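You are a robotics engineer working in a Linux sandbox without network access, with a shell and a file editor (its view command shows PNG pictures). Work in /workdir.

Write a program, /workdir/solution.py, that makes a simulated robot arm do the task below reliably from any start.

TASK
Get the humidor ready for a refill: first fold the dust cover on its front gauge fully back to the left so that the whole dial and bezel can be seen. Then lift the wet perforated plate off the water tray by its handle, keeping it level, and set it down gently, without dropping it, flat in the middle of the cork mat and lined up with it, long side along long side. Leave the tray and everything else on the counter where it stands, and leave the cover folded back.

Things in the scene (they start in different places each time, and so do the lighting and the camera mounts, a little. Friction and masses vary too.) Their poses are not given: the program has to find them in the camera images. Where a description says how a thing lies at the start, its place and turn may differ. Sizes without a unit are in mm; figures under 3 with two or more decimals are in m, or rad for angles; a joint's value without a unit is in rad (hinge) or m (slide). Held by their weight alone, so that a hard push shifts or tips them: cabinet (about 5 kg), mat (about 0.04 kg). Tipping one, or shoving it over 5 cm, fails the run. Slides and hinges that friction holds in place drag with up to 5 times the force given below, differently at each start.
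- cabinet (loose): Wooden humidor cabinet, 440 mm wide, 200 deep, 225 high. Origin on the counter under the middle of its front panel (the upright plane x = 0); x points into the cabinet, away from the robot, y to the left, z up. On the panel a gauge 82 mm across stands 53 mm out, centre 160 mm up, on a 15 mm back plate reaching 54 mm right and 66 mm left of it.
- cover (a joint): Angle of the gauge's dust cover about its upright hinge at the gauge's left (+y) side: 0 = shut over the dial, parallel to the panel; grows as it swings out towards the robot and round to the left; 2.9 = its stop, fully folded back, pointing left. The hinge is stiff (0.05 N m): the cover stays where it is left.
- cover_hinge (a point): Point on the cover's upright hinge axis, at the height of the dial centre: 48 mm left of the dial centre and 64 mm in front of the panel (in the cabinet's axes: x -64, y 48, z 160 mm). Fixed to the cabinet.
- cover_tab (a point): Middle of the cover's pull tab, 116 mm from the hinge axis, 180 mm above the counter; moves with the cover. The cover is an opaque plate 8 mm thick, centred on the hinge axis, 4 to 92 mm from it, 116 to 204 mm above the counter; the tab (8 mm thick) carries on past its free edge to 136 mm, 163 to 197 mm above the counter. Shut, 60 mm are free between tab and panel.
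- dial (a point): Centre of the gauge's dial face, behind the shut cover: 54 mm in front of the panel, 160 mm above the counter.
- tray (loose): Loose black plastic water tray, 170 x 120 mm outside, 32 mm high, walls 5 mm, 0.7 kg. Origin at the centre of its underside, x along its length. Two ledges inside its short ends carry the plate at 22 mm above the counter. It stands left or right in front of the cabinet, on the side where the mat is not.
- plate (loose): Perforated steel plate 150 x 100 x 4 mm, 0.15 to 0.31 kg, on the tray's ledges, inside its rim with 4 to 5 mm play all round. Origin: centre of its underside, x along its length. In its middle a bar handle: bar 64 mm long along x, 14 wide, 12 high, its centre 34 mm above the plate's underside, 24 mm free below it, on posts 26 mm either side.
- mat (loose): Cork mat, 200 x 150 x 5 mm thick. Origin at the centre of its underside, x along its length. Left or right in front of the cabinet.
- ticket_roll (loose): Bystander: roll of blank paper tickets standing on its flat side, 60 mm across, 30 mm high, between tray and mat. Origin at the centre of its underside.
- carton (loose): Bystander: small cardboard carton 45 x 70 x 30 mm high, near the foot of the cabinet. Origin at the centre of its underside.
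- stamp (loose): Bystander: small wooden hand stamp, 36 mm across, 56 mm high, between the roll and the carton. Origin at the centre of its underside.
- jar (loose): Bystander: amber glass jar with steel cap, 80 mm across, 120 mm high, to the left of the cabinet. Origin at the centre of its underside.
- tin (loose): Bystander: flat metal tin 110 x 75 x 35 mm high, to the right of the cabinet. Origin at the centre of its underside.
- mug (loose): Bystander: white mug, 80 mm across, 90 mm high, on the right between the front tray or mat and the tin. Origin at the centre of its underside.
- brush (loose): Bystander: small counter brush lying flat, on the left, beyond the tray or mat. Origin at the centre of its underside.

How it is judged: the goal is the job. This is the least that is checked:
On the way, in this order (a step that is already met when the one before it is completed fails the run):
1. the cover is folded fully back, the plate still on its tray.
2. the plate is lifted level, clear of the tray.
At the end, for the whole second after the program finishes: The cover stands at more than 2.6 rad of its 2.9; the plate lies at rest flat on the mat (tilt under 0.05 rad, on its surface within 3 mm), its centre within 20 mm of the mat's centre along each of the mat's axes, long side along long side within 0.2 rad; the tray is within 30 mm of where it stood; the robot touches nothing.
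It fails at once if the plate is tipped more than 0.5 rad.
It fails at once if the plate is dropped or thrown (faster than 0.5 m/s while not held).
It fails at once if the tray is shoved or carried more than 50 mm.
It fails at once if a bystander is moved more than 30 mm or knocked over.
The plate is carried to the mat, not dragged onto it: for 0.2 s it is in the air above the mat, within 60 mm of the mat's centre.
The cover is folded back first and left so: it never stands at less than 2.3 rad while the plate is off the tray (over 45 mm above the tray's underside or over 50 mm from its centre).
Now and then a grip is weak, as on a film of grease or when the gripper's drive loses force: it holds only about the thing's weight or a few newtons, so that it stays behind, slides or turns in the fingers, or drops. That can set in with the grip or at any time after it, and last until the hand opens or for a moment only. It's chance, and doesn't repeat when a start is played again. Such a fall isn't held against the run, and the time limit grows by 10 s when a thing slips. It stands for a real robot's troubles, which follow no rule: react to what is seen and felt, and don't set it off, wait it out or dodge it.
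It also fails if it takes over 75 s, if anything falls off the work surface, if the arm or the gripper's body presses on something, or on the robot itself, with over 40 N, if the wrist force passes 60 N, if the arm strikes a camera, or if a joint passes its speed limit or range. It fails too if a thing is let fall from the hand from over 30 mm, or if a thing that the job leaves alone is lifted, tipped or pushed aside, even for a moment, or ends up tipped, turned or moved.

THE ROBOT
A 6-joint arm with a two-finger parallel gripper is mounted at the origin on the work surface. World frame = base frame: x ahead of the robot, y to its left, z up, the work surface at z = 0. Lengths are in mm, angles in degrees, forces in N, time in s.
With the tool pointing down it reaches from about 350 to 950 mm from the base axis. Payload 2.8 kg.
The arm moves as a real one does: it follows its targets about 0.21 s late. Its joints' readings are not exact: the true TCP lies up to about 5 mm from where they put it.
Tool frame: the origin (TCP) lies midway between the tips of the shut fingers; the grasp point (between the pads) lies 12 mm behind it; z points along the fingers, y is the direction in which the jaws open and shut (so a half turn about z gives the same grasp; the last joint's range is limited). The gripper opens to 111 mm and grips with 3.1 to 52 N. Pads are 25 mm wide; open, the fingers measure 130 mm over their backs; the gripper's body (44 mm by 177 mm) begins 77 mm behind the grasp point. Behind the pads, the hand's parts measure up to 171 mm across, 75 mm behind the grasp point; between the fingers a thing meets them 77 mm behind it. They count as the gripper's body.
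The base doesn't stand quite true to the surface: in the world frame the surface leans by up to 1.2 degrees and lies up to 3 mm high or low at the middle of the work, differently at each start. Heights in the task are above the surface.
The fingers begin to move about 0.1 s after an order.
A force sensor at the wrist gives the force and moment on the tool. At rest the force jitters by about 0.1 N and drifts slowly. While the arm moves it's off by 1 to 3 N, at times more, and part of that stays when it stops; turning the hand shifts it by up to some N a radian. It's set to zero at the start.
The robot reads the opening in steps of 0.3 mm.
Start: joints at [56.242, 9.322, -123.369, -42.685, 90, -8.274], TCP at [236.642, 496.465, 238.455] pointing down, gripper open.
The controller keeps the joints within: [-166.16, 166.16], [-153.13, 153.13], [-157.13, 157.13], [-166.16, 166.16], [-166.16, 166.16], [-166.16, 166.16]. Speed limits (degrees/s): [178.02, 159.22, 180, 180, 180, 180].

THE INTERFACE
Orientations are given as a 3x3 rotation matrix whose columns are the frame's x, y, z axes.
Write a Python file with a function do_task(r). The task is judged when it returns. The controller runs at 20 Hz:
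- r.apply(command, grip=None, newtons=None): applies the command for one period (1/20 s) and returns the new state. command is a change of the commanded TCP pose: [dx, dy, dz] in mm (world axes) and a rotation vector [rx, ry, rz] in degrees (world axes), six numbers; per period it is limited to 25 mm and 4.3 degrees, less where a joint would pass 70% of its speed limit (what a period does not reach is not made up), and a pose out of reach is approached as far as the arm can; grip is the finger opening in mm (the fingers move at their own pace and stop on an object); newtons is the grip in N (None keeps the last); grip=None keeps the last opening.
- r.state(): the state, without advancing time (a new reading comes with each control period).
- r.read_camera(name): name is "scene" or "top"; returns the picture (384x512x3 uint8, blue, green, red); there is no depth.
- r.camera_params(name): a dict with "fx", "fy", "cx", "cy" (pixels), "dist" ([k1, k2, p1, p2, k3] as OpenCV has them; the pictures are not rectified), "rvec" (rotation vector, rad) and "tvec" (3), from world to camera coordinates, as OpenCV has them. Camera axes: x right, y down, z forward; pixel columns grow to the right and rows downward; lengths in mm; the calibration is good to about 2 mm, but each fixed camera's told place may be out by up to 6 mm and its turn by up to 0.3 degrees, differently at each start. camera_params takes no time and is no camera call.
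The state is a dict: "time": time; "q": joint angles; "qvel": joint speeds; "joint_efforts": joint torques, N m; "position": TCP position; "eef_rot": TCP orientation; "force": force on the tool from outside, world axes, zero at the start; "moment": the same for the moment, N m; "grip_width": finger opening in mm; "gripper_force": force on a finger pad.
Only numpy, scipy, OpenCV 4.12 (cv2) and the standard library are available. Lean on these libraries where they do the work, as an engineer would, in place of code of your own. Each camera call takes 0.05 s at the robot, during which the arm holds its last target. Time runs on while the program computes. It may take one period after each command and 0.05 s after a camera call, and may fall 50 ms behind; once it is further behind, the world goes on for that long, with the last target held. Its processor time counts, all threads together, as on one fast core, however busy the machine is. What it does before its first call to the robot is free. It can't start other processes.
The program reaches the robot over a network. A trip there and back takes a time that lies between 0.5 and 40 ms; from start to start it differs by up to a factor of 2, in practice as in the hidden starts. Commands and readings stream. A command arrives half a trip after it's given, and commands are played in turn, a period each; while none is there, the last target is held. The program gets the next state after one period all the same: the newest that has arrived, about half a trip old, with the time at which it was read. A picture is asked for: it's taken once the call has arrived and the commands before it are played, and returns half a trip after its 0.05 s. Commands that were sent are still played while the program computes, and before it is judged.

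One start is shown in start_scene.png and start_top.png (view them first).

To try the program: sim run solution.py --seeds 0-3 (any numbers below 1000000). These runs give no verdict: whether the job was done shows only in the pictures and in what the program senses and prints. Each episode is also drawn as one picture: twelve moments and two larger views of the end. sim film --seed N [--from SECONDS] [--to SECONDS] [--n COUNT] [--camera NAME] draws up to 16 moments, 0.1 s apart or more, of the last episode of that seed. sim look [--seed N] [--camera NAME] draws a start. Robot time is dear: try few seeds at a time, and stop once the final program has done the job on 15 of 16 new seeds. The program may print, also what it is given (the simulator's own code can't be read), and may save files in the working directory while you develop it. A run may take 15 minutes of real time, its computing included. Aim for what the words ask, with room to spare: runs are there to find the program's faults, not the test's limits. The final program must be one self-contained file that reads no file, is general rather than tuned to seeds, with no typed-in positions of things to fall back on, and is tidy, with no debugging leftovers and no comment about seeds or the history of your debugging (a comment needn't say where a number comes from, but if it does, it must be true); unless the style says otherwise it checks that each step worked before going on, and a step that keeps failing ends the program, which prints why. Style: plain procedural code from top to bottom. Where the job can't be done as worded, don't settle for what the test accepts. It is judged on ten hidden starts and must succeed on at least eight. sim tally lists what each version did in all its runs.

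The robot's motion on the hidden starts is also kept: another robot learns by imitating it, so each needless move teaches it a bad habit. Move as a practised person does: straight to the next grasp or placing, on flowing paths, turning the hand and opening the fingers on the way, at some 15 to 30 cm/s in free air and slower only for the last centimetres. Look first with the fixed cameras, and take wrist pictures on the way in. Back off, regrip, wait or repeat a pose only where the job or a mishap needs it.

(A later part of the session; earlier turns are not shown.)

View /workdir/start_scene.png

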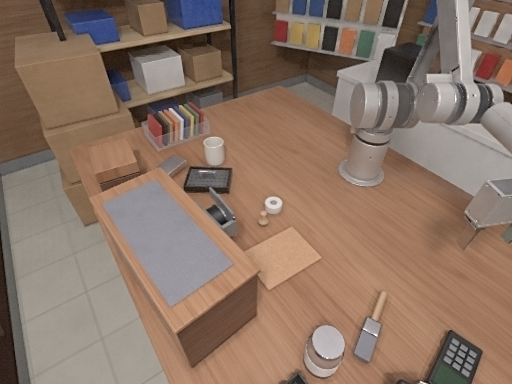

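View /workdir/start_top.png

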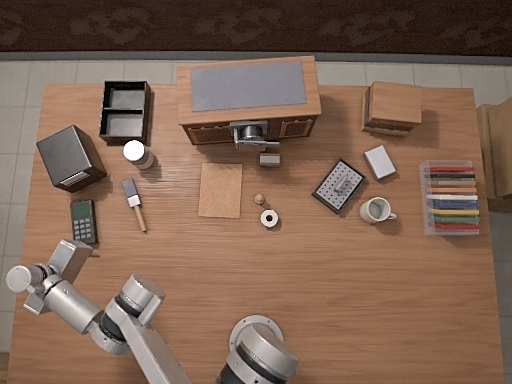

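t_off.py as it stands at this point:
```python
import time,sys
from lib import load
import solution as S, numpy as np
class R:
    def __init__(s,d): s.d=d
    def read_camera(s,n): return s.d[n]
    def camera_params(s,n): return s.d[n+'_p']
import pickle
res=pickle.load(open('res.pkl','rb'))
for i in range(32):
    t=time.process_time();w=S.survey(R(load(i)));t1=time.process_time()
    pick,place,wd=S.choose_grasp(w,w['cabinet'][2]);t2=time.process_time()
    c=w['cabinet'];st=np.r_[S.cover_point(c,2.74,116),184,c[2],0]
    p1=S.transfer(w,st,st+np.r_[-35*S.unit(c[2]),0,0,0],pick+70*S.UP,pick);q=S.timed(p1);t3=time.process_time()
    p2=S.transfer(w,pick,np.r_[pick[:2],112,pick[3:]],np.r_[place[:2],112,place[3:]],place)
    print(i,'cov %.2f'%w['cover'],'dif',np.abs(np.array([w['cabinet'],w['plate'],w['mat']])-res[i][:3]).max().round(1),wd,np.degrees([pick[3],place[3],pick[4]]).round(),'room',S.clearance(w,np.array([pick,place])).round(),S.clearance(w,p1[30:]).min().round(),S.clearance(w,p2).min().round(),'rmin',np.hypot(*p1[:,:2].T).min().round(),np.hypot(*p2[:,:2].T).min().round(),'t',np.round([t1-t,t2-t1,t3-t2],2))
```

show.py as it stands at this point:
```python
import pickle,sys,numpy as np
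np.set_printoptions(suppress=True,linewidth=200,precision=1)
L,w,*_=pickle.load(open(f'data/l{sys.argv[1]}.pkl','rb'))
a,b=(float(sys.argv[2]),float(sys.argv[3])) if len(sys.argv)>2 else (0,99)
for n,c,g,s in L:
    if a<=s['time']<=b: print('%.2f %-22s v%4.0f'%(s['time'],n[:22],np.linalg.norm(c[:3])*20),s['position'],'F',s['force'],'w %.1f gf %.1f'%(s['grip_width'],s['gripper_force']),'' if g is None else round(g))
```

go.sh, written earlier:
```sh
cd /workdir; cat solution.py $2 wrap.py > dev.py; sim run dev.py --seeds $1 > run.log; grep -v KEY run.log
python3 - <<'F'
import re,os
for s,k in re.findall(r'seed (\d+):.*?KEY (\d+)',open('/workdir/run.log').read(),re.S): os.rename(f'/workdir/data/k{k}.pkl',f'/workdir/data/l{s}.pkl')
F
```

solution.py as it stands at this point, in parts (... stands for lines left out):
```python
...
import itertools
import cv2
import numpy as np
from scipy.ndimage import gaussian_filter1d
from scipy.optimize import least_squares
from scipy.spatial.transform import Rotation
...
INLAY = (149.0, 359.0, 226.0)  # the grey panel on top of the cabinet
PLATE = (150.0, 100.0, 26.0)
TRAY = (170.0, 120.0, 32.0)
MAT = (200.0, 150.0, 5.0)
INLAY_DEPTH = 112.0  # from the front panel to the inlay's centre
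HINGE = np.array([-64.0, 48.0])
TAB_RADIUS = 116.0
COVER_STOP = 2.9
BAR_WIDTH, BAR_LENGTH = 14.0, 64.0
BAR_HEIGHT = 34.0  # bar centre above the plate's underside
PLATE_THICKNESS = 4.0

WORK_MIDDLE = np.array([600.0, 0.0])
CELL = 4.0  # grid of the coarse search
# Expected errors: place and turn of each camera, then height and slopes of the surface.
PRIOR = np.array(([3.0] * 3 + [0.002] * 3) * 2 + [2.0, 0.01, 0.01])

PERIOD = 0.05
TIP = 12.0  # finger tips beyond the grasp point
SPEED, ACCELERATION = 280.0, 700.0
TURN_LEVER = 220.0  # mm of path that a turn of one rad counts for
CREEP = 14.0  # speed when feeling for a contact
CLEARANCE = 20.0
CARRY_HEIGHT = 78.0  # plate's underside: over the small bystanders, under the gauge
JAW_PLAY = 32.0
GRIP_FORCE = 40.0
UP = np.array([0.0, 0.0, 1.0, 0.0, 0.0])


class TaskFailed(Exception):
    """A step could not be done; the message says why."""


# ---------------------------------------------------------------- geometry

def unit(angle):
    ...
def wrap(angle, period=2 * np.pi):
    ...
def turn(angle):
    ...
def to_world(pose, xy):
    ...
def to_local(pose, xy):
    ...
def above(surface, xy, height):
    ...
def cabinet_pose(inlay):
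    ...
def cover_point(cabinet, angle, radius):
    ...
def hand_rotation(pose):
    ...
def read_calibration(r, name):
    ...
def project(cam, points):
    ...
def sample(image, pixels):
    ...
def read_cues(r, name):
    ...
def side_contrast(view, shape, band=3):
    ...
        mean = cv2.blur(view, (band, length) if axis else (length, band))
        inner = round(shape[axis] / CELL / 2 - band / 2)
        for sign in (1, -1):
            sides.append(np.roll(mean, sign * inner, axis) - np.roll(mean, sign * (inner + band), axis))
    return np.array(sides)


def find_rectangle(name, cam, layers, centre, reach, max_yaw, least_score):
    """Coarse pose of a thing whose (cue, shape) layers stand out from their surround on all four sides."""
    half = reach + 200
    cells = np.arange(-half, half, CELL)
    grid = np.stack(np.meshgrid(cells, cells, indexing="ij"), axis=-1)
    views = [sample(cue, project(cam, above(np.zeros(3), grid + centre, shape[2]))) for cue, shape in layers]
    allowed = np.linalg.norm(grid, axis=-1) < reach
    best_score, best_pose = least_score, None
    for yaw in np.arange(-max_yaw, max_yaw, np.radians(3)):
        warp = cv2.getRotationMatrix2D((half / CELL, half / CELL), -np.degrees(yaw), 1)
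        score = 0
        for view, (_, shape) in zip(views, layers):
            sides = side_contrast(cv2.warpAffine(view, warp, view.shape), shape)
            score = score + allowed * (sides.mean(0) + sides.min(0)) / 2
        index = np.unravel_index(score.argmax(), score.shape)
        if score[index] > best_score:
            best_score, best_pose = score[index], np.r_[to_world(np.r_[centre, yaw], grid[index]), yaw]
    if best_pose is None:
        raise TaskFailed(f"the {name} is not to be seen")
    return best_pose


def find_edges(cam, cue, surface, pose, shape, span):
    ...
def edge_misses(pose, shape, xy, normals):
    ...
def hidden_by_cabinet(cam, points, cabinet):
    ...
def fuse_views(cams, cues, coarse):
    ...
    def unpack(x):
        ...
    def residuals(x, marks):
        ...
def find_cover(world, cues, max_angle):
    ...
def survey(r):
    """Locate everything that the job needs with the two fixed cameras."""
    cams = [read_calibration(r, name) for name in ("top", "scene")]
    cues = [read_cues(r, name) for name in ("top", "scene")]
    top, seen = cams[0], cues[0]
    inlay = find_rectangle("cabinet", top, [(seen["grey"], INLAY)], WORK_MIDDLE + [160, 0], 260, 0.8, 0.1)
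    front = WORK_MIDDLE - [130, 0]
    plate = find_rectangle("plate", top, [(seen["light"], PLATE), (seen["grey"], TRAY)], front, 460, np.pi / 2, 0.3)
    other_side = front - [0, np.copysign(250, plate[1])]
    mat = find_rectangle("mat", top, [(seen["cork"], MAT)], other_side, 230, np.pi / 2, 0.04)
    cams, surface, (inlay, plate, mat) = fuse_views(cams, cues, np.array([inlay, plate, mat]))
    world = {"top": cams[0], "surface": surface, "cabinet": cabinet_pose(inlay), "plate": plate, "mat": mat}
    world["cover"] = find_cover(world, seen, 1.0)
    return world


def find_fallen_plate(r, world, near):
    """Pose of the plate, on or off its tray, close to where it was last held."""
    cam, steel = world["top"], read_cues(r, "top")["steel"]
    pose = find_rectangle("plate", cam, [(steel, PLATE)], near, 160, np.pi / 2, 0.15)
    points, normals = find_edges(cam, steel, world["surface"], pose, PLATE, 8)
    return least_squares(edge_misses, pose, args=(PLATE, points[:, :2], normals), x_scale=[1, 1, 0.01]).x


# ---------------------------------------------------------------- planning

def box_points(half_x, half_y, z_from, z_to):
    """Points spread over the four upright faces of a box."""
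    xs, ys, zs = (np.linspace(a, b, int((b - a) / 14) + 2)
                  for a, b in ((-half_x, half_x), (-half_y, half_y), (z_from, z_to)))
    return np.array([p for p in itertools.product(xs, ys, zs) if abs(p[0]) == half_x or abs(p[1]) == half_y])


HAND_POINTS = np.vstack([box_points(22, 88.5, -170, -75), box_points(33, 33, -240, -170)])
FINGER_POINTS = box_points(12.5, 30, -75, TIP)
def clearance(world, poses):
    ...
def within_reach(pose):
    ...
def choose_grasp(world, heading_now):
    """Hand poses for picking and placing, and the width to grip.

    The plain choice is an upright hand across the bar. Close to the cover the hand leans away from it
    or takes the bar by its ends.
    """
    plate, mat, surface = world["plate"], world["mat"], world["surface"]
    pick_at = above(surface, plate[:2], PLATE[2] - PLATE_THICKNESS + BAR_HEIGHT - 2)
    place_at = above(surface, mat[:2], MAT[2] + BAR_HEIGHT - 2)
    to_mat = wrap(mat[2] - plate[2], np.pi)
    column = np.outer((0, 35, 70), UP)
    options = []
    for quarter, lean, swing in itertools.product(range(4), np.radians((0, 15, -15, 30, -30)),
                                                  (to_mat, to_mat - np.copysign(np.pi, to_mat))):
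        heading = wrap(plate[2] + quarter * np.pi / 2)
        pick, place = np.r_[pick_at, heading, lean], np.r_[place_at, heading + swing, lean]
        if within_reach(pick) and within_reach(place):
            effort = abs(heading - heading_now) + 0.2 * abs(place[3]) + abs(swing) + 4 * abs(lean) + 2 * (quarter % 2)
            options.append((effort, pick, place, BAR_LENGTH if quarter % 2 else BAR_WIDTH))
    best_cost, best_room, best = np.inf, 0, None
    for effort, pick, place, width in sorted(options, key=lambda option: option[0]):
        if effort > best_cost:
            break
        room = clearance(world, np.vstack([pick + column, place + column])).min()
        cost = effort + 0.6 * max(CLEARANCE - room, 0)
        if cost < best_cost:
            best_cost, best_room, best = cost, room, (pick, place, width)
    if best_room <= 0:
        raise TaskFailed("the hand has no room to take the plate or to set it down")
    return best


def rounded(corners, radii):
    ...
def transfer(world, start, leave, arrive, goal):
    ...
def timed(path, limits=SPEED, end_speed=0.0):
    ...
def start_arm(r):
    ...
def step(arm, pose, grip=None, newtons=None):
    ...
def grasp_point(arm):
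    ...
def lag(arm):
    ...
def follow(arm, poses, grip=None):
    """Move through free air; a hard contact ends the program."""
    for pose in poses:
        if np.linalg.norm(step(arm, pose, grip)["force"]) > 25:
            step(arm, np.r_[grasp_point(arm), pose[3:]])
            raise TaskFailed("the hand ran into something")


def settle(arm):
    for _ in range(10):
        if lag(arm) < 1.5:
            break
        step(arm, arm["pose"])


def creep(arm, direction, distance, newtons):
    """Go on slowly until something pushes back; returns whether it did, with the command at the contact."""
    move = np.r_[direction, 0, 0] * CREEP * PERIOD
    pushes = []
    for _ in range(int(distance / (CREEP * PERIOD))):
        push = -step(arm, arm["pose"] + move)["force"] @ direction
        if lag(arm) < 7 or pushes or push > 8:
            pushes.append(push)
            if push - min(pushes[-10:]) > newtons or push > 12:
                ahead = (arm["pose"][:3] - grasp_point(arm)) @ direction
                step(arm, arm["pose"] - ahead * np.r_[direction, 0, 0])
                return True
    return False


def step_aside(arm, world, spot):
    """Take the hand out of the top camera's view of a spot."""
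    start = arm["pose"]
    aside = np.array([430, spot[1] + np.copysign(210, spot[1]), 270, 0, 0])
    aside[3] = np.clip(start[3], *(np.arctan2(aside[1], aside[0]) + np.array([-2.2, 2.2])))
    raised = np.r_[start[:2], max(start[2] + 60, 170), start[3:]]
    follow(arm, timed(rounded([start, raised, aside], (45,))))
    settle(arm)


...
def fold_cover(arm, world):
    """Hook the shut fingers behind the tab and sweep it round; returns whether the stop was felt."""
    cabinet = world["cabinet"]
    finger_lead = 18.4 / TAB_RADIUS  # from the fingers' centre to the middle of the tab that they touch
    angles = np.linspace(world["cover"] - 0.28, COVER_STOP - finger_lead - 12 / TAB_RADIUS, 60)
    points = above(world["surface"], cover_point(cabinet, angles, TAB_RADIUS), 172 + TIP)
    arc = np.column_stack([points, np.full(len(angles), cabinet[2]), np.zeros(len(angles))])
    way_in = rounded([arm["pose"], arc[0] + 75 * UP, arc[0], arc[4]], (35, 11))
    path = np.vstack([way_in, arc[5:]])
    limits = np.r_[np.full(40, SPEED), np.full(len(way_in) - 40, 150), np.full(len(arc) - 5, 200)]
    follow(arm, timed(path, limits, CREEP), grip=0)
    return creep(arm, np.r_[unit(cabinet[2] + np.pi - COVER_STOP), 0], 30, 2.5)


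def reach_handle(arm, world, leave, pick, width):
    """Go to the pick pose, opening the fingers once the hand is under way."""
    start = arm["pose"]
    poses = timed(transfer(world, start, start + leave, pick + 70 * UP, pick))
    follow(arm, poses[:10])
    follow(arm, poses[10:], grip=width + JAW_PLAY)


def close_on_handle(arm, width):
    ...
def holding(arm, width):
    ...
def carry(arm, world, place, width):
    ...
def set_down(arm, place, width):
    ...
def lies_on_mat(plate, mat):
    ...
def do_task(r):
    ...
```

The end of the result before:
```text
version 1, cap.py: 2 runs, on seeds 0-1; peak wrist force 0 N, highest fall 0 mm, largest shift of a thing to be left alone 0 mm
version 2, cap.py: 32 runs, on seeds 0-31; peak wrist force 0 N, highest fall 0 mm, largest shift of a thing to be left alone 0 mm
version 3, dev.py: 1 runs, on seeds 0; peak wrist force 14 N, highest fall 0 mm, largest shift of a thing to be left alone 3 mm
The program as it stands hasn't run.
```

```bash
cd /workdir; cat > chk.py <<'E'
import pickle,sys,numpy as np,cv2,solution as S
np.set_printoptions(suppress=True,linewidth=200,precision=1)
class R:
    def __init__(s,im): s.im=im
    def read_camera(s,n): return s.im
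def shift(w,a,b,pose,hx,hy,z,inner=None):
    g=np.stack(np.meshgrid(np.arange(-hx,hx,1.),np.arange(-hy,hy,1.),indexing='ij'),-1)
    m=np.ones(g.shape[:2],bool) if inner is None else (abs(g)>inner).any(-1)
    def v(im,d): return S.sample(im,S.project(w['top'],S.above(w['surface'],S.to_world(pose+d*[1,1,.01],g),z)))[m]
    A=v(a,np.zeros(3))
    return S.least_squares(lambda d:v(b,d-10)-A,np.full(3,10.),diff_step=.03,loss='soft_l1',f_scale=.03).x-10
for s in sys.argv[1:]:
    L,w,pics,top,scene=pickle.load(open(f'data/l{s}.pkl','rb'))
    a,b=S.read_cues(R(pics[0][1]),''),S.read_cues(R(top),'')
    c=w['cabinet'];inl=np.r_[S.to_world(c,[112,0]),c[2]]
    cr=[x for x in L if x[0]=='fold_cover.creep'];p=S.to_local(c,cr[-1][3]['position'][:2])-S.HINGE
    ang=np.arctan2(-p[0],-p[1])%(2*np.pi)+18.4/np.linalg.norm(p)
    sd=[x for x in L if x[0]=='set_down.creep']
    dz=sd[-1][3]['position'][2]-12*sd[-1][3]['eef_rot'][2,2]-S.above(w['surface'],w['mat'][:2],37)[2] if sd else np.nan
    F=lambda k:max([np.linalg.norm(x[3]['force']) for x in L if x[0].startswith(k)]+[0])
    print(s,'cab',shift(w,a['grey'],b['grey'],inl,90,200,226),'tray',shift(w,a['grey'],b['grey'],w['plate'],100,75,32,[83,58]),'stop at %.2f'%ang,'cover seen %.2f'%S.find_cover(w,b,3.2),'dz %.1f'%dz,'F',np.array([F(k) for k in('fold','reach','close','carry','set')]),'mingf %.0f'%min([x[3]['gripper_force'] for x in L if x[0].startswith('carry')]+[99]),'T %.1f'%L[-1][3]['time'])
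E
python3 chk.py 0; sim film --seed 0 --from 6.4 --to 7.2 --n 4 --camera top
```

```text
0 cab [ 0.3 -0.  -0.4] tray [-2.2 -1.2 -0.8] stop at 2.93 cover seen 2.94 dz 3.0 F [ 7.3  7.8  3.9  8.  15.6] mingf 37 T 17.8
picture: /workdir/pics/part_0_0.png
```

```bash
cd /workdir; python3 - <<'E'
s=open('solution.py').read()
def rep(a,b):
    global s
    assert s.count(a)==1,a
    s=s.replace(a,b)
rep('CREEP = 14.0','CREEP = 17.0')
rep('GRIP_FORCE = 40.0\n','GRIP_FORCE = 40.0\nGRIP_HEIGHT = 32.0  # grasp point above the plate\'s underside, just under the middle of the bar\nATTEMPTS = 4\n')
rep("BAR_HEIGHT = 34.0  # bar centre above the plate's underside\n","")
s=s.replace('BAR_HEIGHT - 2','GRIP_HEIGHT').replace('BAR_HEIGHT','GRIP_HEIGHT')
rep('JAW_PLAY = 32.0','JAW_PLAY = 30.0')
rep('''max_yaw, least_score):
    """Coarse pose of a thing whose (cue, shape) layers stand out from their surround on all four sides."""''','''max_yaw, least_score, trim=None):
    """Coarse pose of a thing whose (cue, shape) layers stand out from their surround on all four sides.

    trim is a further cue whose steps along the outline count whichever their sign.
    """''')
rep('''    views = [sample(cue, project(cam, above(np.zeros(3), grid + centre, shape[2]))) for cue, shape in layers]
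''','''    pixels = [project(cam, above(np.zeros(3), grid + centre, shape[2])) for _, shape in layers]
    views = [sample(cue, at) for (cue, _), at in zip(layers, pixels)]
    trim_view = None if trim is None else sample(trim, pixels[0])
''')
rep('''view.shape), shape)
''','''view.shape), shape)
            if trim is not None:
                sides += np.minimum(abs(side_contrast(cv2.warpAffine(trim_view, warp, view.shape), shape, 2)), 0.15)
''')
rep('other_side, 230, np.pi / 2, 0.04)','other_side, 230, np.pi / 2, 0.08, np.log(seen["light"]))')
rep('''

# ---------------------------------------------------------------- planning''','''

def plate_at_height(world, height):
    """The plate's pose if the face that the top camera saw lies at this height and not at tray height."""
    eye, plate = world["top"]["eye"], world["plate"]
    return np.r_[eye[:2] + (plate[:2] - eye[:2]) * (eye[2] - height) / (eye[2] - PLATE[2]), plate[2]]


def plate_lies_on_mat(world):
    plate, mat = plate_at_height(world, MAT[2] + PLATE_THICKNESS), world["mat"]
    return abs(to_local(mat, plate[:2])).max() < 10 and abs(wrap(plate[2] - mat[2], np.pi)) < 0.1


# ---------------------------------------------------------------- planning''')
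rep('''def settle(arm):
    for _ in range(10):
        if lag(arm) < 1.5:''','''def move_straight(arm, goal, speed=SPEED, end_speed=0.0):
    follow(arm, timed(np.array([arm["pose"], goal]), speed, end_speed))


def settle(arm):
    for _ in range(10):
        if lag(arm) < 2.5:''')
rep('if lag(arm) < 7 or','if lag(arm) < 8 or')
a=s.index('def reach_handle')
s=s[:a]+'''def reach_handle(arm, world, leave, goal, width):
    """Come down on the handle from above, opening the fingers on the way."""
    start = arm["pose"]
    poses = timed(transfer(world, start, start + leave, goal + 70 * UP, goal))
    follow(arm, poses[:4])
    follow(arm, poses[4:], grip=width + JAW_PLAY)


def feel_for_handle(arm, world):
    """Touch a fallen plate with the open finger tips to learn its height, and rise to its bar."""
    if not creep(arm, -UP[:3], 65, 2.5):
        raise TaskFailed("the plate is not where it was seen")
    pose = arm["pose"]
    face = pose[2] - TIP * np.cos(pose[4]) - 12.5 * abs(np.sin(pose[4]))
    plate = plate_at_height(world, face - above(world["surface"], pose[:2], 0)[2])
    move_straight(arm, np.r_[plate[:2], face - PLATE_THICKNESS + GRIP_HEIGHT, pose[3:]])


def close_on_handle(arm, width):
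    """Close the fingers, centring the hand on the bar if one finger meets it early; returns whether it is held."""
    settle(arm)
    jaw_axis = arm["axes"][:, 1]
    side_forces = [arm["state"]["force"] @ jaw_axis]
    for opening in np.arange(width + JAW_PLAY - 5, width - 8, -2.5):
        state = step(arm, arm["pose"], grip=opening, newtons=10)
        side_forces.append(state["force"] @ jaw_axis)
        push, gap = side_forces[-1] - np.median(side_forces[-6:-1]), (state["grip_width"] - width) / 2
        if gap < 4:
            break
        if abs(push) > 0.6 and state["gripper_force"] > 0.35:
            shift = np.r_[np.copysign(gap, push) * jaw_axis, 0, 0]
            for pose in arm["pose"] + np.outer((0.6, 1, 1, 1, 1, 1), shift):
                step(arm, pose)
            break
    for _ in range(14):
        state = step(arm, arm["pose"], grip=0, newtons=GRIP_FORCE)
        if state["gripper_force"] > GRIP_FORCE / 2:
            return abs(state["grip_width"] - width) < 5
    return False


def open_fingers(arm, width, gap):
    """Open the fingers, and wait until they stand a gap wider than the bar."""
    for _ in range(24):
        if step(arm, arm["pose"], grip=width + JAW_PLAY)["grip_width"] > width + gap:
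            break


def holding(arm, width):
    return arm["state"]["grip_width"] > width - 4


def carry(arm, world, place, width):
    """Lift the plate and take it, level, to just over the mat; returns whether it is still held."""
    start = arm["pose"]
    leave, arrive = (np.r_[above(world["surface"], pose[:2], CARRY_HEIGHT + GRIP_HEIGHT), pose[3:]]
                     for pose in (start, place))
    path = transfer(world, start, leave, arrive, place + 10 * UP)
    lifted, to_go = (np.linalg.norm(path[:, :3] - end[:3], axis=1) for end in (start, place))
    limits = np.minimum(np.interp(lifted, (3, 20, 60), (18, 110, 260)), np.interp(to_go, (20, 90), (90, 260)))
    for pose in timed(path, limits, CREEP):
        follow(arm, [pose])
        if not holding(arm, width):
            return False
    return True


def set_down(arm, place, width):
    """Lower the plate until the mat bears it; returns whether it arrived in the hand at the mat's height."""
    touched = creep(arm, -UP[:3], 32, 3.0)
    early = grasp_point(arm)[2] - place[2]
    if touched and early > 7:
        # The plate has turned in the fingers and stands on an edge: a light grip lets it swing flat.
        step(arm, arm["pose"], newtons=5)
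        creep(arm, -UP[:3], early + 4, 6.0)
    return touched and holding(arm, width) and abs(early) < 8


def open_cover(arm, world):
    """Fold the cover to its stop; returns the move with which the hand then clears it."""
    for _ in range(ATTEMPTS):
        if fold_cover(arm, world):
            return np.r_[-35 * unit(world["cabinet"][2]), 0, 0, 0]
        print("The cover's stop was not felt; looking at the cover.")
        step_aside(arm, world["cabinet"][:2])
        world["cover"] = find_cover(world, read_cues(arm["r"], "top"), COVER_STOP + 0.1)
        if world["cover"] > COVER_STOP - 0.08:
            return np.zeros(5)
    raise TaskFailed("the cover does not fold back")


def move_plate(arm, world, leave):
    """Take the plate from the tray to the mat, picking it up again wherever it slips from the fingers."""
    whereabouts = "on its tray"
    for _ in range(ATTEMPTS):
        if whereabouts == "under the hand":
            move_straight(arm, pick, 150)
        else:
            pick, place, width = choose_grasp(world, arm["pose"][3])
            if whereabouts == "on its tray":
                reach_handle(arm, world, leave, pick, width)
            else:
                reach_handle(arm, world, np.zeros(5), pick + 6 * UP, width)
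                feel_for_handle(arm, world)
        gripped = close_on_handle(arm, width)
        pick = arm["pose"]
        if gripped and carry(arm, world, place, width) and set_down(arm, place, width):
            open_fingers(arm, width, 4)
            move_straight(arm, arm["pose"] + 70 * UP)
            return
        spot = grasp_point(arm)[:2]
        if whereabouts != "under the hand" and np.linalg.norm(spot - pick[:2]) < 6:
            print("The plate stayed behind; gripping it again.")
            move_straight(arm, np.r_[pick[:2], arm["pose"][2] + 1, pick[3:]])
            open_fingers(arm, width, 12)
            whereabouts = "under the hand"
            continue
        print("The plate slipped; looking for it.")
        if holding(arm, width):
            open_fingers(arm, width, 4)
        step_aside(arm, spot)
        world["plate"] = find_fallen_plate(arm["r"], world, spot)
        if plate_lies_on_mat(world):
            return
        whereabouts = "fallen"
    raise TaskFailed("the plate keeps slipping from the fingers")


def do_task(r):
    try:
        world = survey(r)
        arm = start_arm(r)
        leave = open_cover(arm, world)
        move_plate(arm, world, leave)
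        settle(arm)
        print("Done: the cover is folded back and the plate lies on the mat.")
    except TaskFailed as reason:
        print(f"Stopped: {reason}.")
'''
rep('def step_aside(arm, world, spot)','def step_aside(arm, spot)')
rep('finger_lead - 12 /','finger_lead - 10 /')
open('solution.py','w').write(s)
E
python3 t_off.py | awk '{print $1,$5}' | tr '\n' ';'; bash go.sh 6 | grep -v '^1 run'; bash go.sh 14; bash go.sh 22;  python3 chk.py 6 14 22; sim tally | tail -2
```

```text
0 0.1;1 0.0;2 0.2;3 0.2;4 0.5;5 0.1;6 0.0;7 0.1;8 0.2;9 0.1;10 0.0;11 0.1;12 0.1;13 0.1;14 0.0;15 0.2;16 0.0;17 0.1;18 0.1;19 0.0;20 0.1;21 0.1;22 0.1;23 0.0;24 0.0;25 0.0;26 0.3;27 0.0;28 0.1;29 0.1;30 0.1;31 0.0;seed 6: ran (16.1 s, 0.5 s of it while the program computed)
  peaks (forces smoothed over 0.04 s; joint_speed as a share of its limit): {'wrist_N': 26.76, 'joint_speed': 0.33}
  printed:
    Done: the cover is folded back and the plate lies on the mat.
seed 6 drawn, picture: /workdir/pics/film_36_6.png
seed 14: ran (18.12 s, 0.57 s of it while the program computed)
  peaks (forces smoothed over 0.04 s; joint_speed as a share of its limit): {'wrist_N': 16.39, 'joint_speed': 0.29}
  printed:
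    Done: the cover is folded back and the plate lies on the mat.
seed 14 drawn, picture: /workdir/pics/film_37_14.png
1 run
seed 22: ran (16.42 s, 0.42 s of it while the program computed)
  peaks (forces smoothed over 0.04 s; joint_speed as a share of its limit): {'wrist_N': 20.81, 'joint_speed': 0.36}
  printed:
    Done: the cover is folded back and the plate lies on the mat.
seed 22 drawn, picture: /workdir/pics/film_38_22.png
1 run
6 cab [ 0.7  0.1 -0.3] tray [-0.9  0.   0.5] stop at 2.95 cover seen 2.94 dz 0.7 F [15.2 14.1  1.2  3.7 24. ] mingf 40 T 14.7
14 cab [ 0.5 -0.1 -0.3] tray [0.3 0.4 0.1] stop at 2.93 cover seen 2.94 dz 0.3 F [13.8 14.3  1.5  3.9 17.2] mingf 40 T 16.7
22 cab [ 0.7 -0.2 -0.4] tray [ 0.1  0.  -0. ] stop at 2.97 cover seen 2.96 dz -0.8 F [14.3 14.3  0.8  4.1 14.7] mingf 40 T 15.0
version 4, dev.py: 3 runs, on seeds 6,14,22; peak wrist force 27 N, highest fall 0 mm, largest shift of a thing to be left alone 0 mm
The program as it stands hasn't run.
```

View /workdir/pics/film_36_6.png

View /workdir/pics/film_37_14.png

```bash
cd /workdir; python3 show.py 6 | grep -E 'fold_cover.creep|reach' | sed -n '15,36p';  python3 show.py 6 | grep -E 'close|set_down|open_f'; python3 show.py 22 | grep -E 'set_down|open_f'
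```

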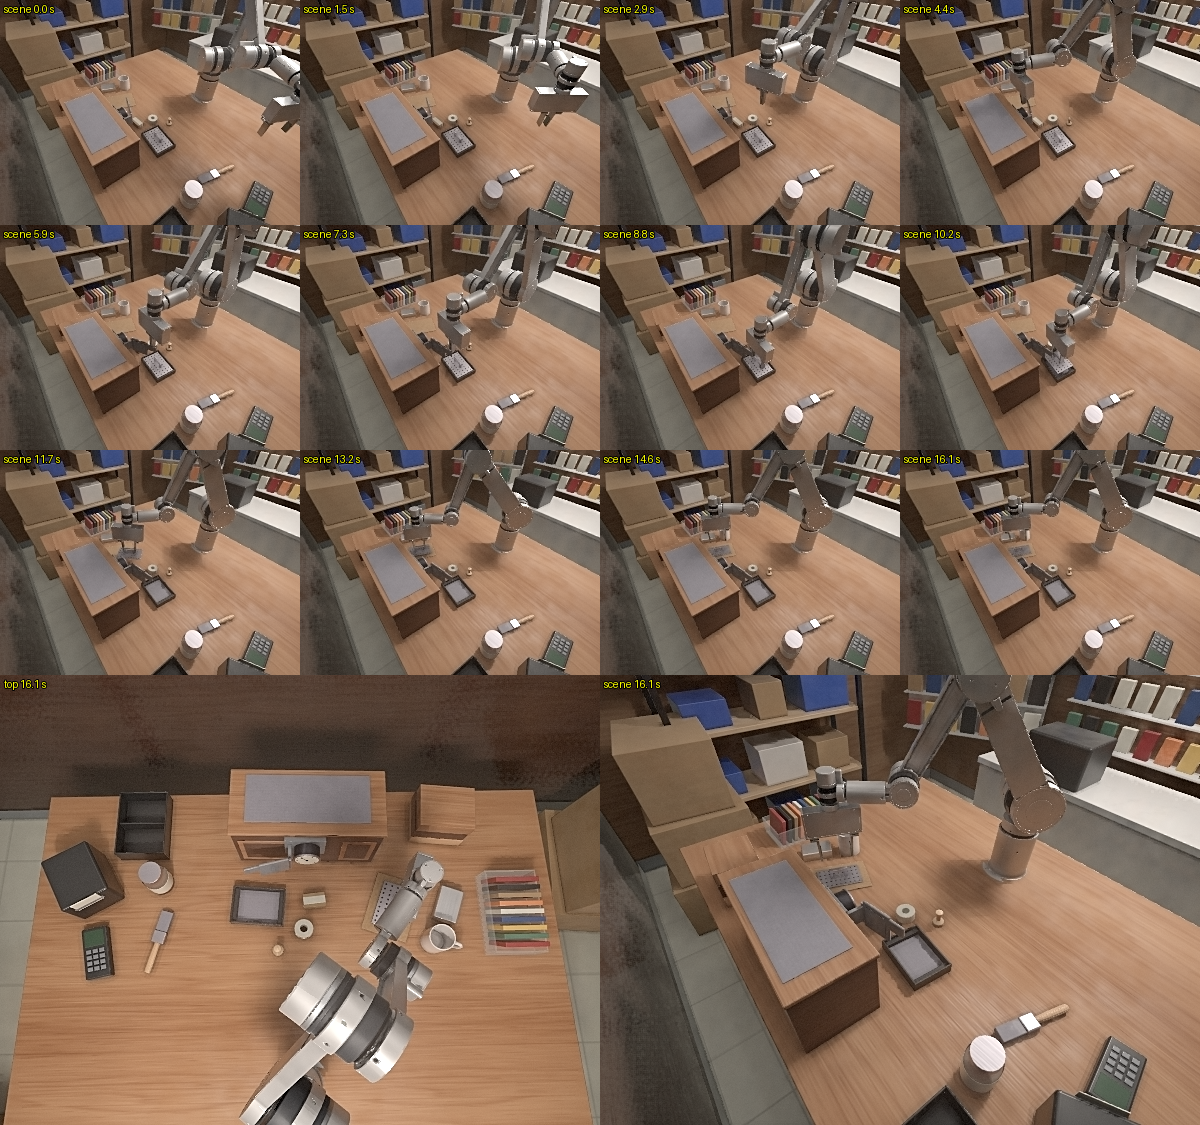

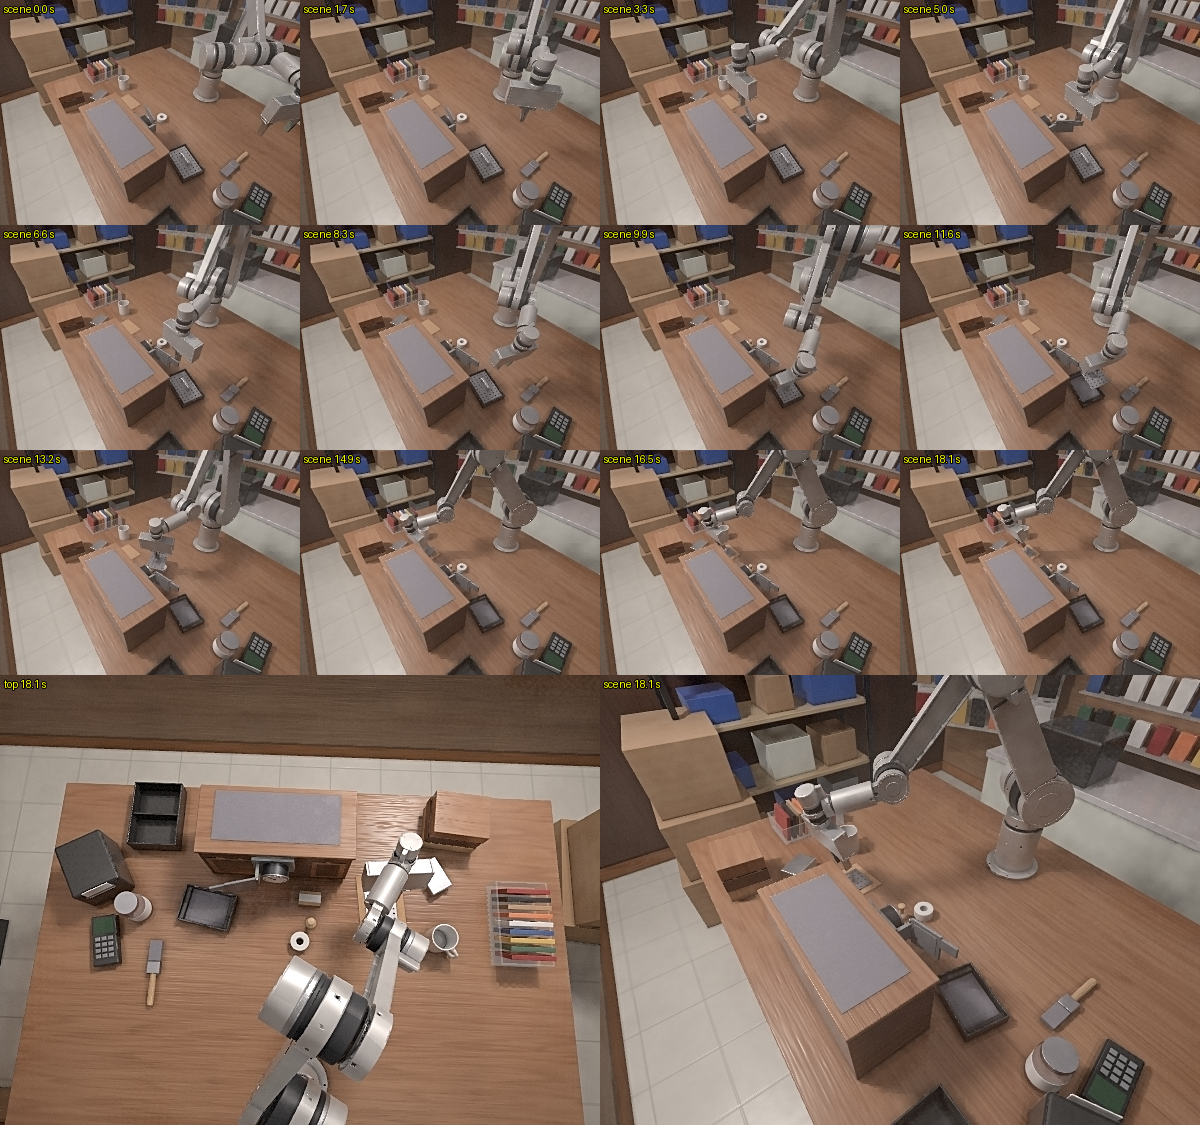

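```text
6.58 fold_cover.creep       v  17 [592.1 115.9 174.3] F [-0.8 -0.5  0.7] w 0.3 gf 0.4 
6.62 fold_cover.creep       v  17 [592.9 116.1 174.3] F [-0.8 -0.7  0.7] w 0.3 gf 0.4 
6.67 fold_cover.creep       v  17 [593.7 116.3 174.2] F [-0.9 -0.3  0.9] w 0.3 gf 0.4 
6.72 fold_cover.creep       v  17 [594.5 116.6 174.2] F [-0.6 -0.   0.7] w 0.3 gf 0.4 
6.78 fold_cover.creep       v  17 [595.3 116.8 174.1] F [-0.6  0.   0.9] w 0.3 gf 0.4 
6.83 fold_cover.creep       v  17 [596.1 117.  174.1] F [-0.8  0.   1. ] w 0.3 gf 0.4 
6.88 fold_cover.creep       v  17 [596.7 117.1 173.9] F [-8.9 -1.5  5.6] w 0.3 gf 4.7 
6.92 fold_cover.creep       v  70 [597.3 117.4 173.7] F [-11.7   0.3   9.6] w 0.3 gf 5.8 
6.97 reach_handle.follow    v  18 [597.9 117.6 173.8] F [-11.    1.1   8.3] w 0.3 gf 5.4 
7.03 reach_handle.follow    v  47 [598.  117.7 173.7] F [-10.8  -0.1   8.9] w 0.3 gf 5.3 
7.08 reach_handle.follow    v  81 [598.  117.7 173.7] F [-10.9  -0.1   9. ] w 0.3 gf 5.3 
7.12 reach_handle.follow    v 113 [598.  117.7 173.7] F [-10.7  -0.1   9. ] w 0.3 gf 5.3 
7.17 reach_handle.follow    v 145 [597.1 117.6 173. ] F [ 0.9 -0.7  0.6] w 0.3 gf 0.0 94
7.22 reach_handle.follow    v 143 [593.6 117.4 170.9] F [ 0.7 -0.  -0.9] w 0.3 gf 0.0 94
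7.28 reach_handle.follow    v 112 [588.5 117.1 169.2] F [ 0.9 -0.8 -0.4] w 2.4 gf 0.0 94
7.33 reach_handle.follow    v  95 [582.8 117.2 168.9] F [ 0.2 -0.   0. ] w 7.3 gf 0.0 94
7.38 reach_handle.follow    v 106 [577.2 117.5 169.4] F [ 0.  -0.1  0.2] w 12.8 gf 0.0 94
7.42 reach_handle.follow    v 137 [572.5 117.7 169.8] F [0.1 0.5 0.7] w 18.7 gf 0.0 94
7.47 reach_handle.follow    v 168 [568.8 117.9 169.4] F [ 0.5 -0.6  0.4] w 24.9 gf 0.0 94
7.53 reach_handle.follow    v 200 [565.4 118.  167.4] F [-0.3 -0.7 -0.7] w 31.1 gf 0.0 94
7.58 reach_handle.follow    v 223 [562.8 118.  164.9] F [-0.2 -0.8  0.7] w 37.0 gf 0.0 94
7.62 reach_handle.follow    v 201 [560.5 118.  160.8] F [ 0.6 -0.2  0.6] w 43.3 gf 0.0 94
8.18 close_on_handle.settle v   0 [544.5 117.3  58.2] F [ 0.4 -0.4 -0.1] w 93.8 gf 0.0 
8.22 close_on_handle.settle v   0 [544.1 117.3  53.6] F [ 0.3  0.  -0.5] w 94.1 gf 0.0 
8.28 close_on_handle.settle v   0 [544.  117.3  50.6] F [ 0.2 -0.  -0.4] w 94.1 gf 0.0 
8.32 close_on_handle.settle v   0 [543.9 117.3  48.8] F [ 0.  -0.3  0.1] w 94.1 gf 0.0 
8.38 close_on_handle.settle v   0 [544.  117.3  48. ] F [-0.  -0.3  0. ] w 94.1 gf 0.0 
8.43 close_on_handle.settle v   0 [544.1 117.3  47.6] F [-0.   0.1  0.2] w 94.1 gf 0.0 
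8.47 close_on_handle.settle v   0 [544.2 117.3  47.3] F [ 0.  -0.1  0.3] w 94.1 gf 0.0 
8.53 close_on_handle.settle v   0 [544.2 117.3  47.1] F [-0.  -0.1  0.2] w 94.1 gf 0.0 
8.57 close_on_handle.settle v   0 [544.1 117.3  46.7] F [ 0.  -0.   0.2] w 94.1 gf 0.0 
8.62 close_on_handle.settle v   0 [543.9 117.3  46.3] F [ 0.1 -0.3  0.3] w 94.1 gf 0.0 
8.68 close_on_handle        v   0 [543.7 117.3  45.9] F [ 0.3 -0.2  0.1] w 94.1 gf 0.0 89
8.72 close_on_handle        v   0 [543.6 117.3  45.5] F [ 0.2 -0.3  0.2] w 94.1 gf 0.0 86
8.78 close_on_handle        v   0 [543.4 117.3  45.2] F [ 0.1 -0.4  0.6] w 92.0 gf 0.0 84
8.82 close_on_handle        v   0 [543.3 117.1  44.9] F [ 0.1 -0.2  0.1] w 88.9 gf 0.0 82
8.88 close_on_handle        v   0 [543.2 117.1  44.8] F [-0.1 -0.1  0.3] w 86.2 gf 0.0 79
8.93 close_on_handle        v   0 [543.2 117.1  44.7] F [-0.  -0.2  0.3] w 83.4 gf 0.0 76
8.97 close_on_handle        v   0 [543.2 117.1  44.6] F [ 0.1 -0.2  0.2] w 81.0 gf 0.0 74
9.03 close_on_handle        v   0 [543.1 117.1  44.6] F [ 0.3 -0.2  0.4] w 78.2 gf 0.0 72
9.07 close_on_handle        v   0 [543.1 117.1  44.5] F [ 0.3 -0.3  0.3] w 75.8 gf 0.0 69
9.12 close_on_handle        v   0 [543.1 117.1  44.5] F [ 0.2 -0.3  0.2] w 73.4 gf 0.0 66
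9.18 close_on_handle        v   0 [543.1 117.1  44.5] F [ 0.2 -0.3  0.1] w 70.9 gf 0.0 64
9.22 close_on_handle        v   0 [543.1 117.1  44.4] F [ 0.1 -0.1  0.3] w 68.5 gf 0.0 0
9.28 close_on_handle        v   0 [543.1 117.1  44.4] F [0.4 0.2 0.3] w 65.7 gf 0.3 0
9.32 close_on_handle        v   0 [543.1 117.1  44.4] F [-0.4 -0.6  1. ] w 63.7 gf 40.0 0
12.72 set_down.creep         v  17 [ 536.5 -310.    50. ] F [-1.1 -0.3 -2.7] w 63.7 gf 40.0 
12.78 set_down.creep         v  17 [ 536.4 -311.1   45.1] F [-0.1 -0.4 -3. ] w 63.7 gf 40.0 
12.82 set_down.creep         v  17 [ 536.  -311.8   41. ] F [-0.6  0.4 -3.3] w 63.7 gf 40.0 
12.88 set_down.creep         v  17 [ 536.  -312.4   38.2] F [-0.7  0.4 -3.2] w 63.7 gf 40.0 
12.93 set_down.creep         v  17 [ 536.1 -313.    36.4] F [-0.6 -0.1 -2.9] w 63.7 gf 40.0 
12.97 set_down.creep         v  17 [ 536.4 -313.6   35.5] F [-0.1 -0.1 -2.8] w 63.7 gf 40.0 
13.03 set_down.creep         v  17 [ 536.7 -314.1   34.8] F [-0.1 -0.1 -3. ] w 63.7 gf 40.0 
13.07 set_down.creep         v  17 [ 536.9 -314.5   34.2] F [ 0.2 -0.  -2.7] w 63.7 gf 40.0 
13.12 set_down.creep         v  17 [ 537.  -314.8   33.4] F [ 0.   0.1 -2.6] w 63.7 gf 40.0 
13.18 set_down.creep         v  17 [ 537.1 -314.9   32.5] F [-0.   0.2 -2.7] w 63.7 gf 40.0 
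13.22 set_down.creep         v  17 [ 537.  -314.9   31.4] F [-0.  -0.2 -2.8] w 63.7 gf 40.0 
13.28 set_down.creep         v  17 [ 537.  -314.9   30.3] F [-0.3 -0.3 -3. ] w 63.7 gf 40.0 
13.32 set_down.creep         v  17 [ 536.9 -314.9   29.2] F [-0.1 -0.3 -3. ] w 63.7 gf 40.0 
13.38 set_down.creep         v  17 [ 536.9 -314.9   28.2] F [-0.2 -0.  -3. ] w 63.7 gf 40.0 
13.43 set_down.creep         v  17 [ 536.9 -314.9   27.2] F [-0.2 -0.1 -2.9] w 63.7 gf 40.0 
13.47 set_down.creep         v  17 [ 536.9 -314.9   26.4] F [-3.8  2.1  7.6] w 63.7 gf 40.0 
13.53 set_down.creep         v  89 [ 537.4 -315.3   26.3] F [-7.5  5.  22.3] w 63.7 gf 40.0 
13.57 open_fingers           v   0 [ 537.8 -315.7   26.3] F [-8.4  5.4 25.9] w 63.7 gf 40.0 94
13.62 open_fingers           v   0 [ 537.9 -315.7   26.3] F [-9.   5.5 25.6] w 63.7 gf 40.0 94
13.68 open_fingers           v   0 [ 537.9 -315.6   26.1] F [-0.2  0.1 -0.1] w 65.7 gf 0.0 94
13.72 open_fingers           v   0 [ 537.9 -315.6   26.2] F [-0.   0.1  0.1] w 70.2 gf 0.0 94
12.95 set_down.creep         v  17 [ 463.2 -198.2   48.4] F [-0.1 -0.4 -2.7] w 13.8 gf 40.0 
13.00 set_down.creep         v  17 [ 463.  -198.2   44.1] F [-0.6  0.2 -3.2] w 13.8 gf 40.0 
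13.05 set_down.creep         v  17 [ 463.1 -198.5   41.1] F [-0.6 -0.  -3.4] w 13.8 gf 40.0 
13.10 set_down.creep         v  17 [ 463.6 -198.9   39.3] F [-0.4  0.1 -3.1] w 13.8 gf 40.0 
13.15 set_down.creep         v  17 [ 464.1 -199.4   38.1] F [-0.1  0.  -2.9] w 13.8 gf 40.0 
13.20 set_down.creep         v  17 [ 464.6 -199.8   37.3] F [-0.2  0.1 -2.6] w 13.8 gf 40.0 
13.25 set_down.creep         v  17 [ 465.  -200.2   36.6] F [-0.1  0.1 -2.6] w 13.8 gf 40.0 
13.30 set_down.creep         v  17 [ 465.3 -200.5   35.9] F [-0.   0.2 -2. ] w 13.8 gf 40.0 
13.35 set_down.creep         v  17 [ 465.4 -200.6   35.1] F [-0.4  0.3 -2.4] w 13.8 gf 40.0 
13.40 set_down.creep         v  17 [ 465.5 -200.7   34.1] F [-0.2  0.3 -2.5] w 13.8 gf 40.0 
13.45 set_down.creep         v  17 [ 465.5 -200.7   33.1] F [-0.7 -0.2 -2.4] w 13.8 gf 40.0 
13.50 set_down.creep         v  17 [ 465.4 -200.7   32. ] F [-0.   0.1 -2.8] w 13.8 gf 40.0 
13.55 set_down.creep         v  17 [ 465.4 -200.7   31. ] F [-0.4  0.  -2.4] w 13.8 gf 40.0 
13.60 set_down.creep         v  17 [ 465.4 -200.7   30. ] F [-0.1 -0.  -2.8] w 13.8 gf 40.0 
13.65 set_down.creep         v  17 [ 465.4 -200.7   29.1] F [-0.2 -0.1 -2.2] w 13.8 gf 40.0 
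13.70 set_down.creep         v  17 [ 465.4 -200.7   28.2] F [-0.2  0.3 -2.6] w 13.8 gf 40.0 
13.75 set_down.creep         v  17 [ 465.3 -200.7   27.3] F [-0.3  0.4 -2.5] w 13.8 gf 40.0 
13.80 set_down.creep         v  17 [ 465.5 -200.8   26.8] F [-1.6  2.6  4.3] w 13.8 gf 40.0 
13.85 set_down.creep         v  92 [ 466.  -201.1   26.7] F [-4.5  3.7 13.5] w 13.8 gf 40.0 
13.90 open_fingers           v   0 [ 466.3 -201.3   26.6] F [-6.7  4.2 21. ] w 13.8 gf 40.0 44
13.95 open_fingers           v   0 [ 466.3 -201.3   26.6] F [-7.   4.8 20.5] w 13.8 gf 40.0 44
14.00 open_fingers           v   0 [ 466.2 -201.3   26.5] F [0.1 0.2 1.1] w 15.9 gf 0.0 44
14.05 open_fingers           v   0 [ 466.2 -201.3   26.5] F [-0.4  0.1  0.2] w 20.4 gf 0.0 44
```

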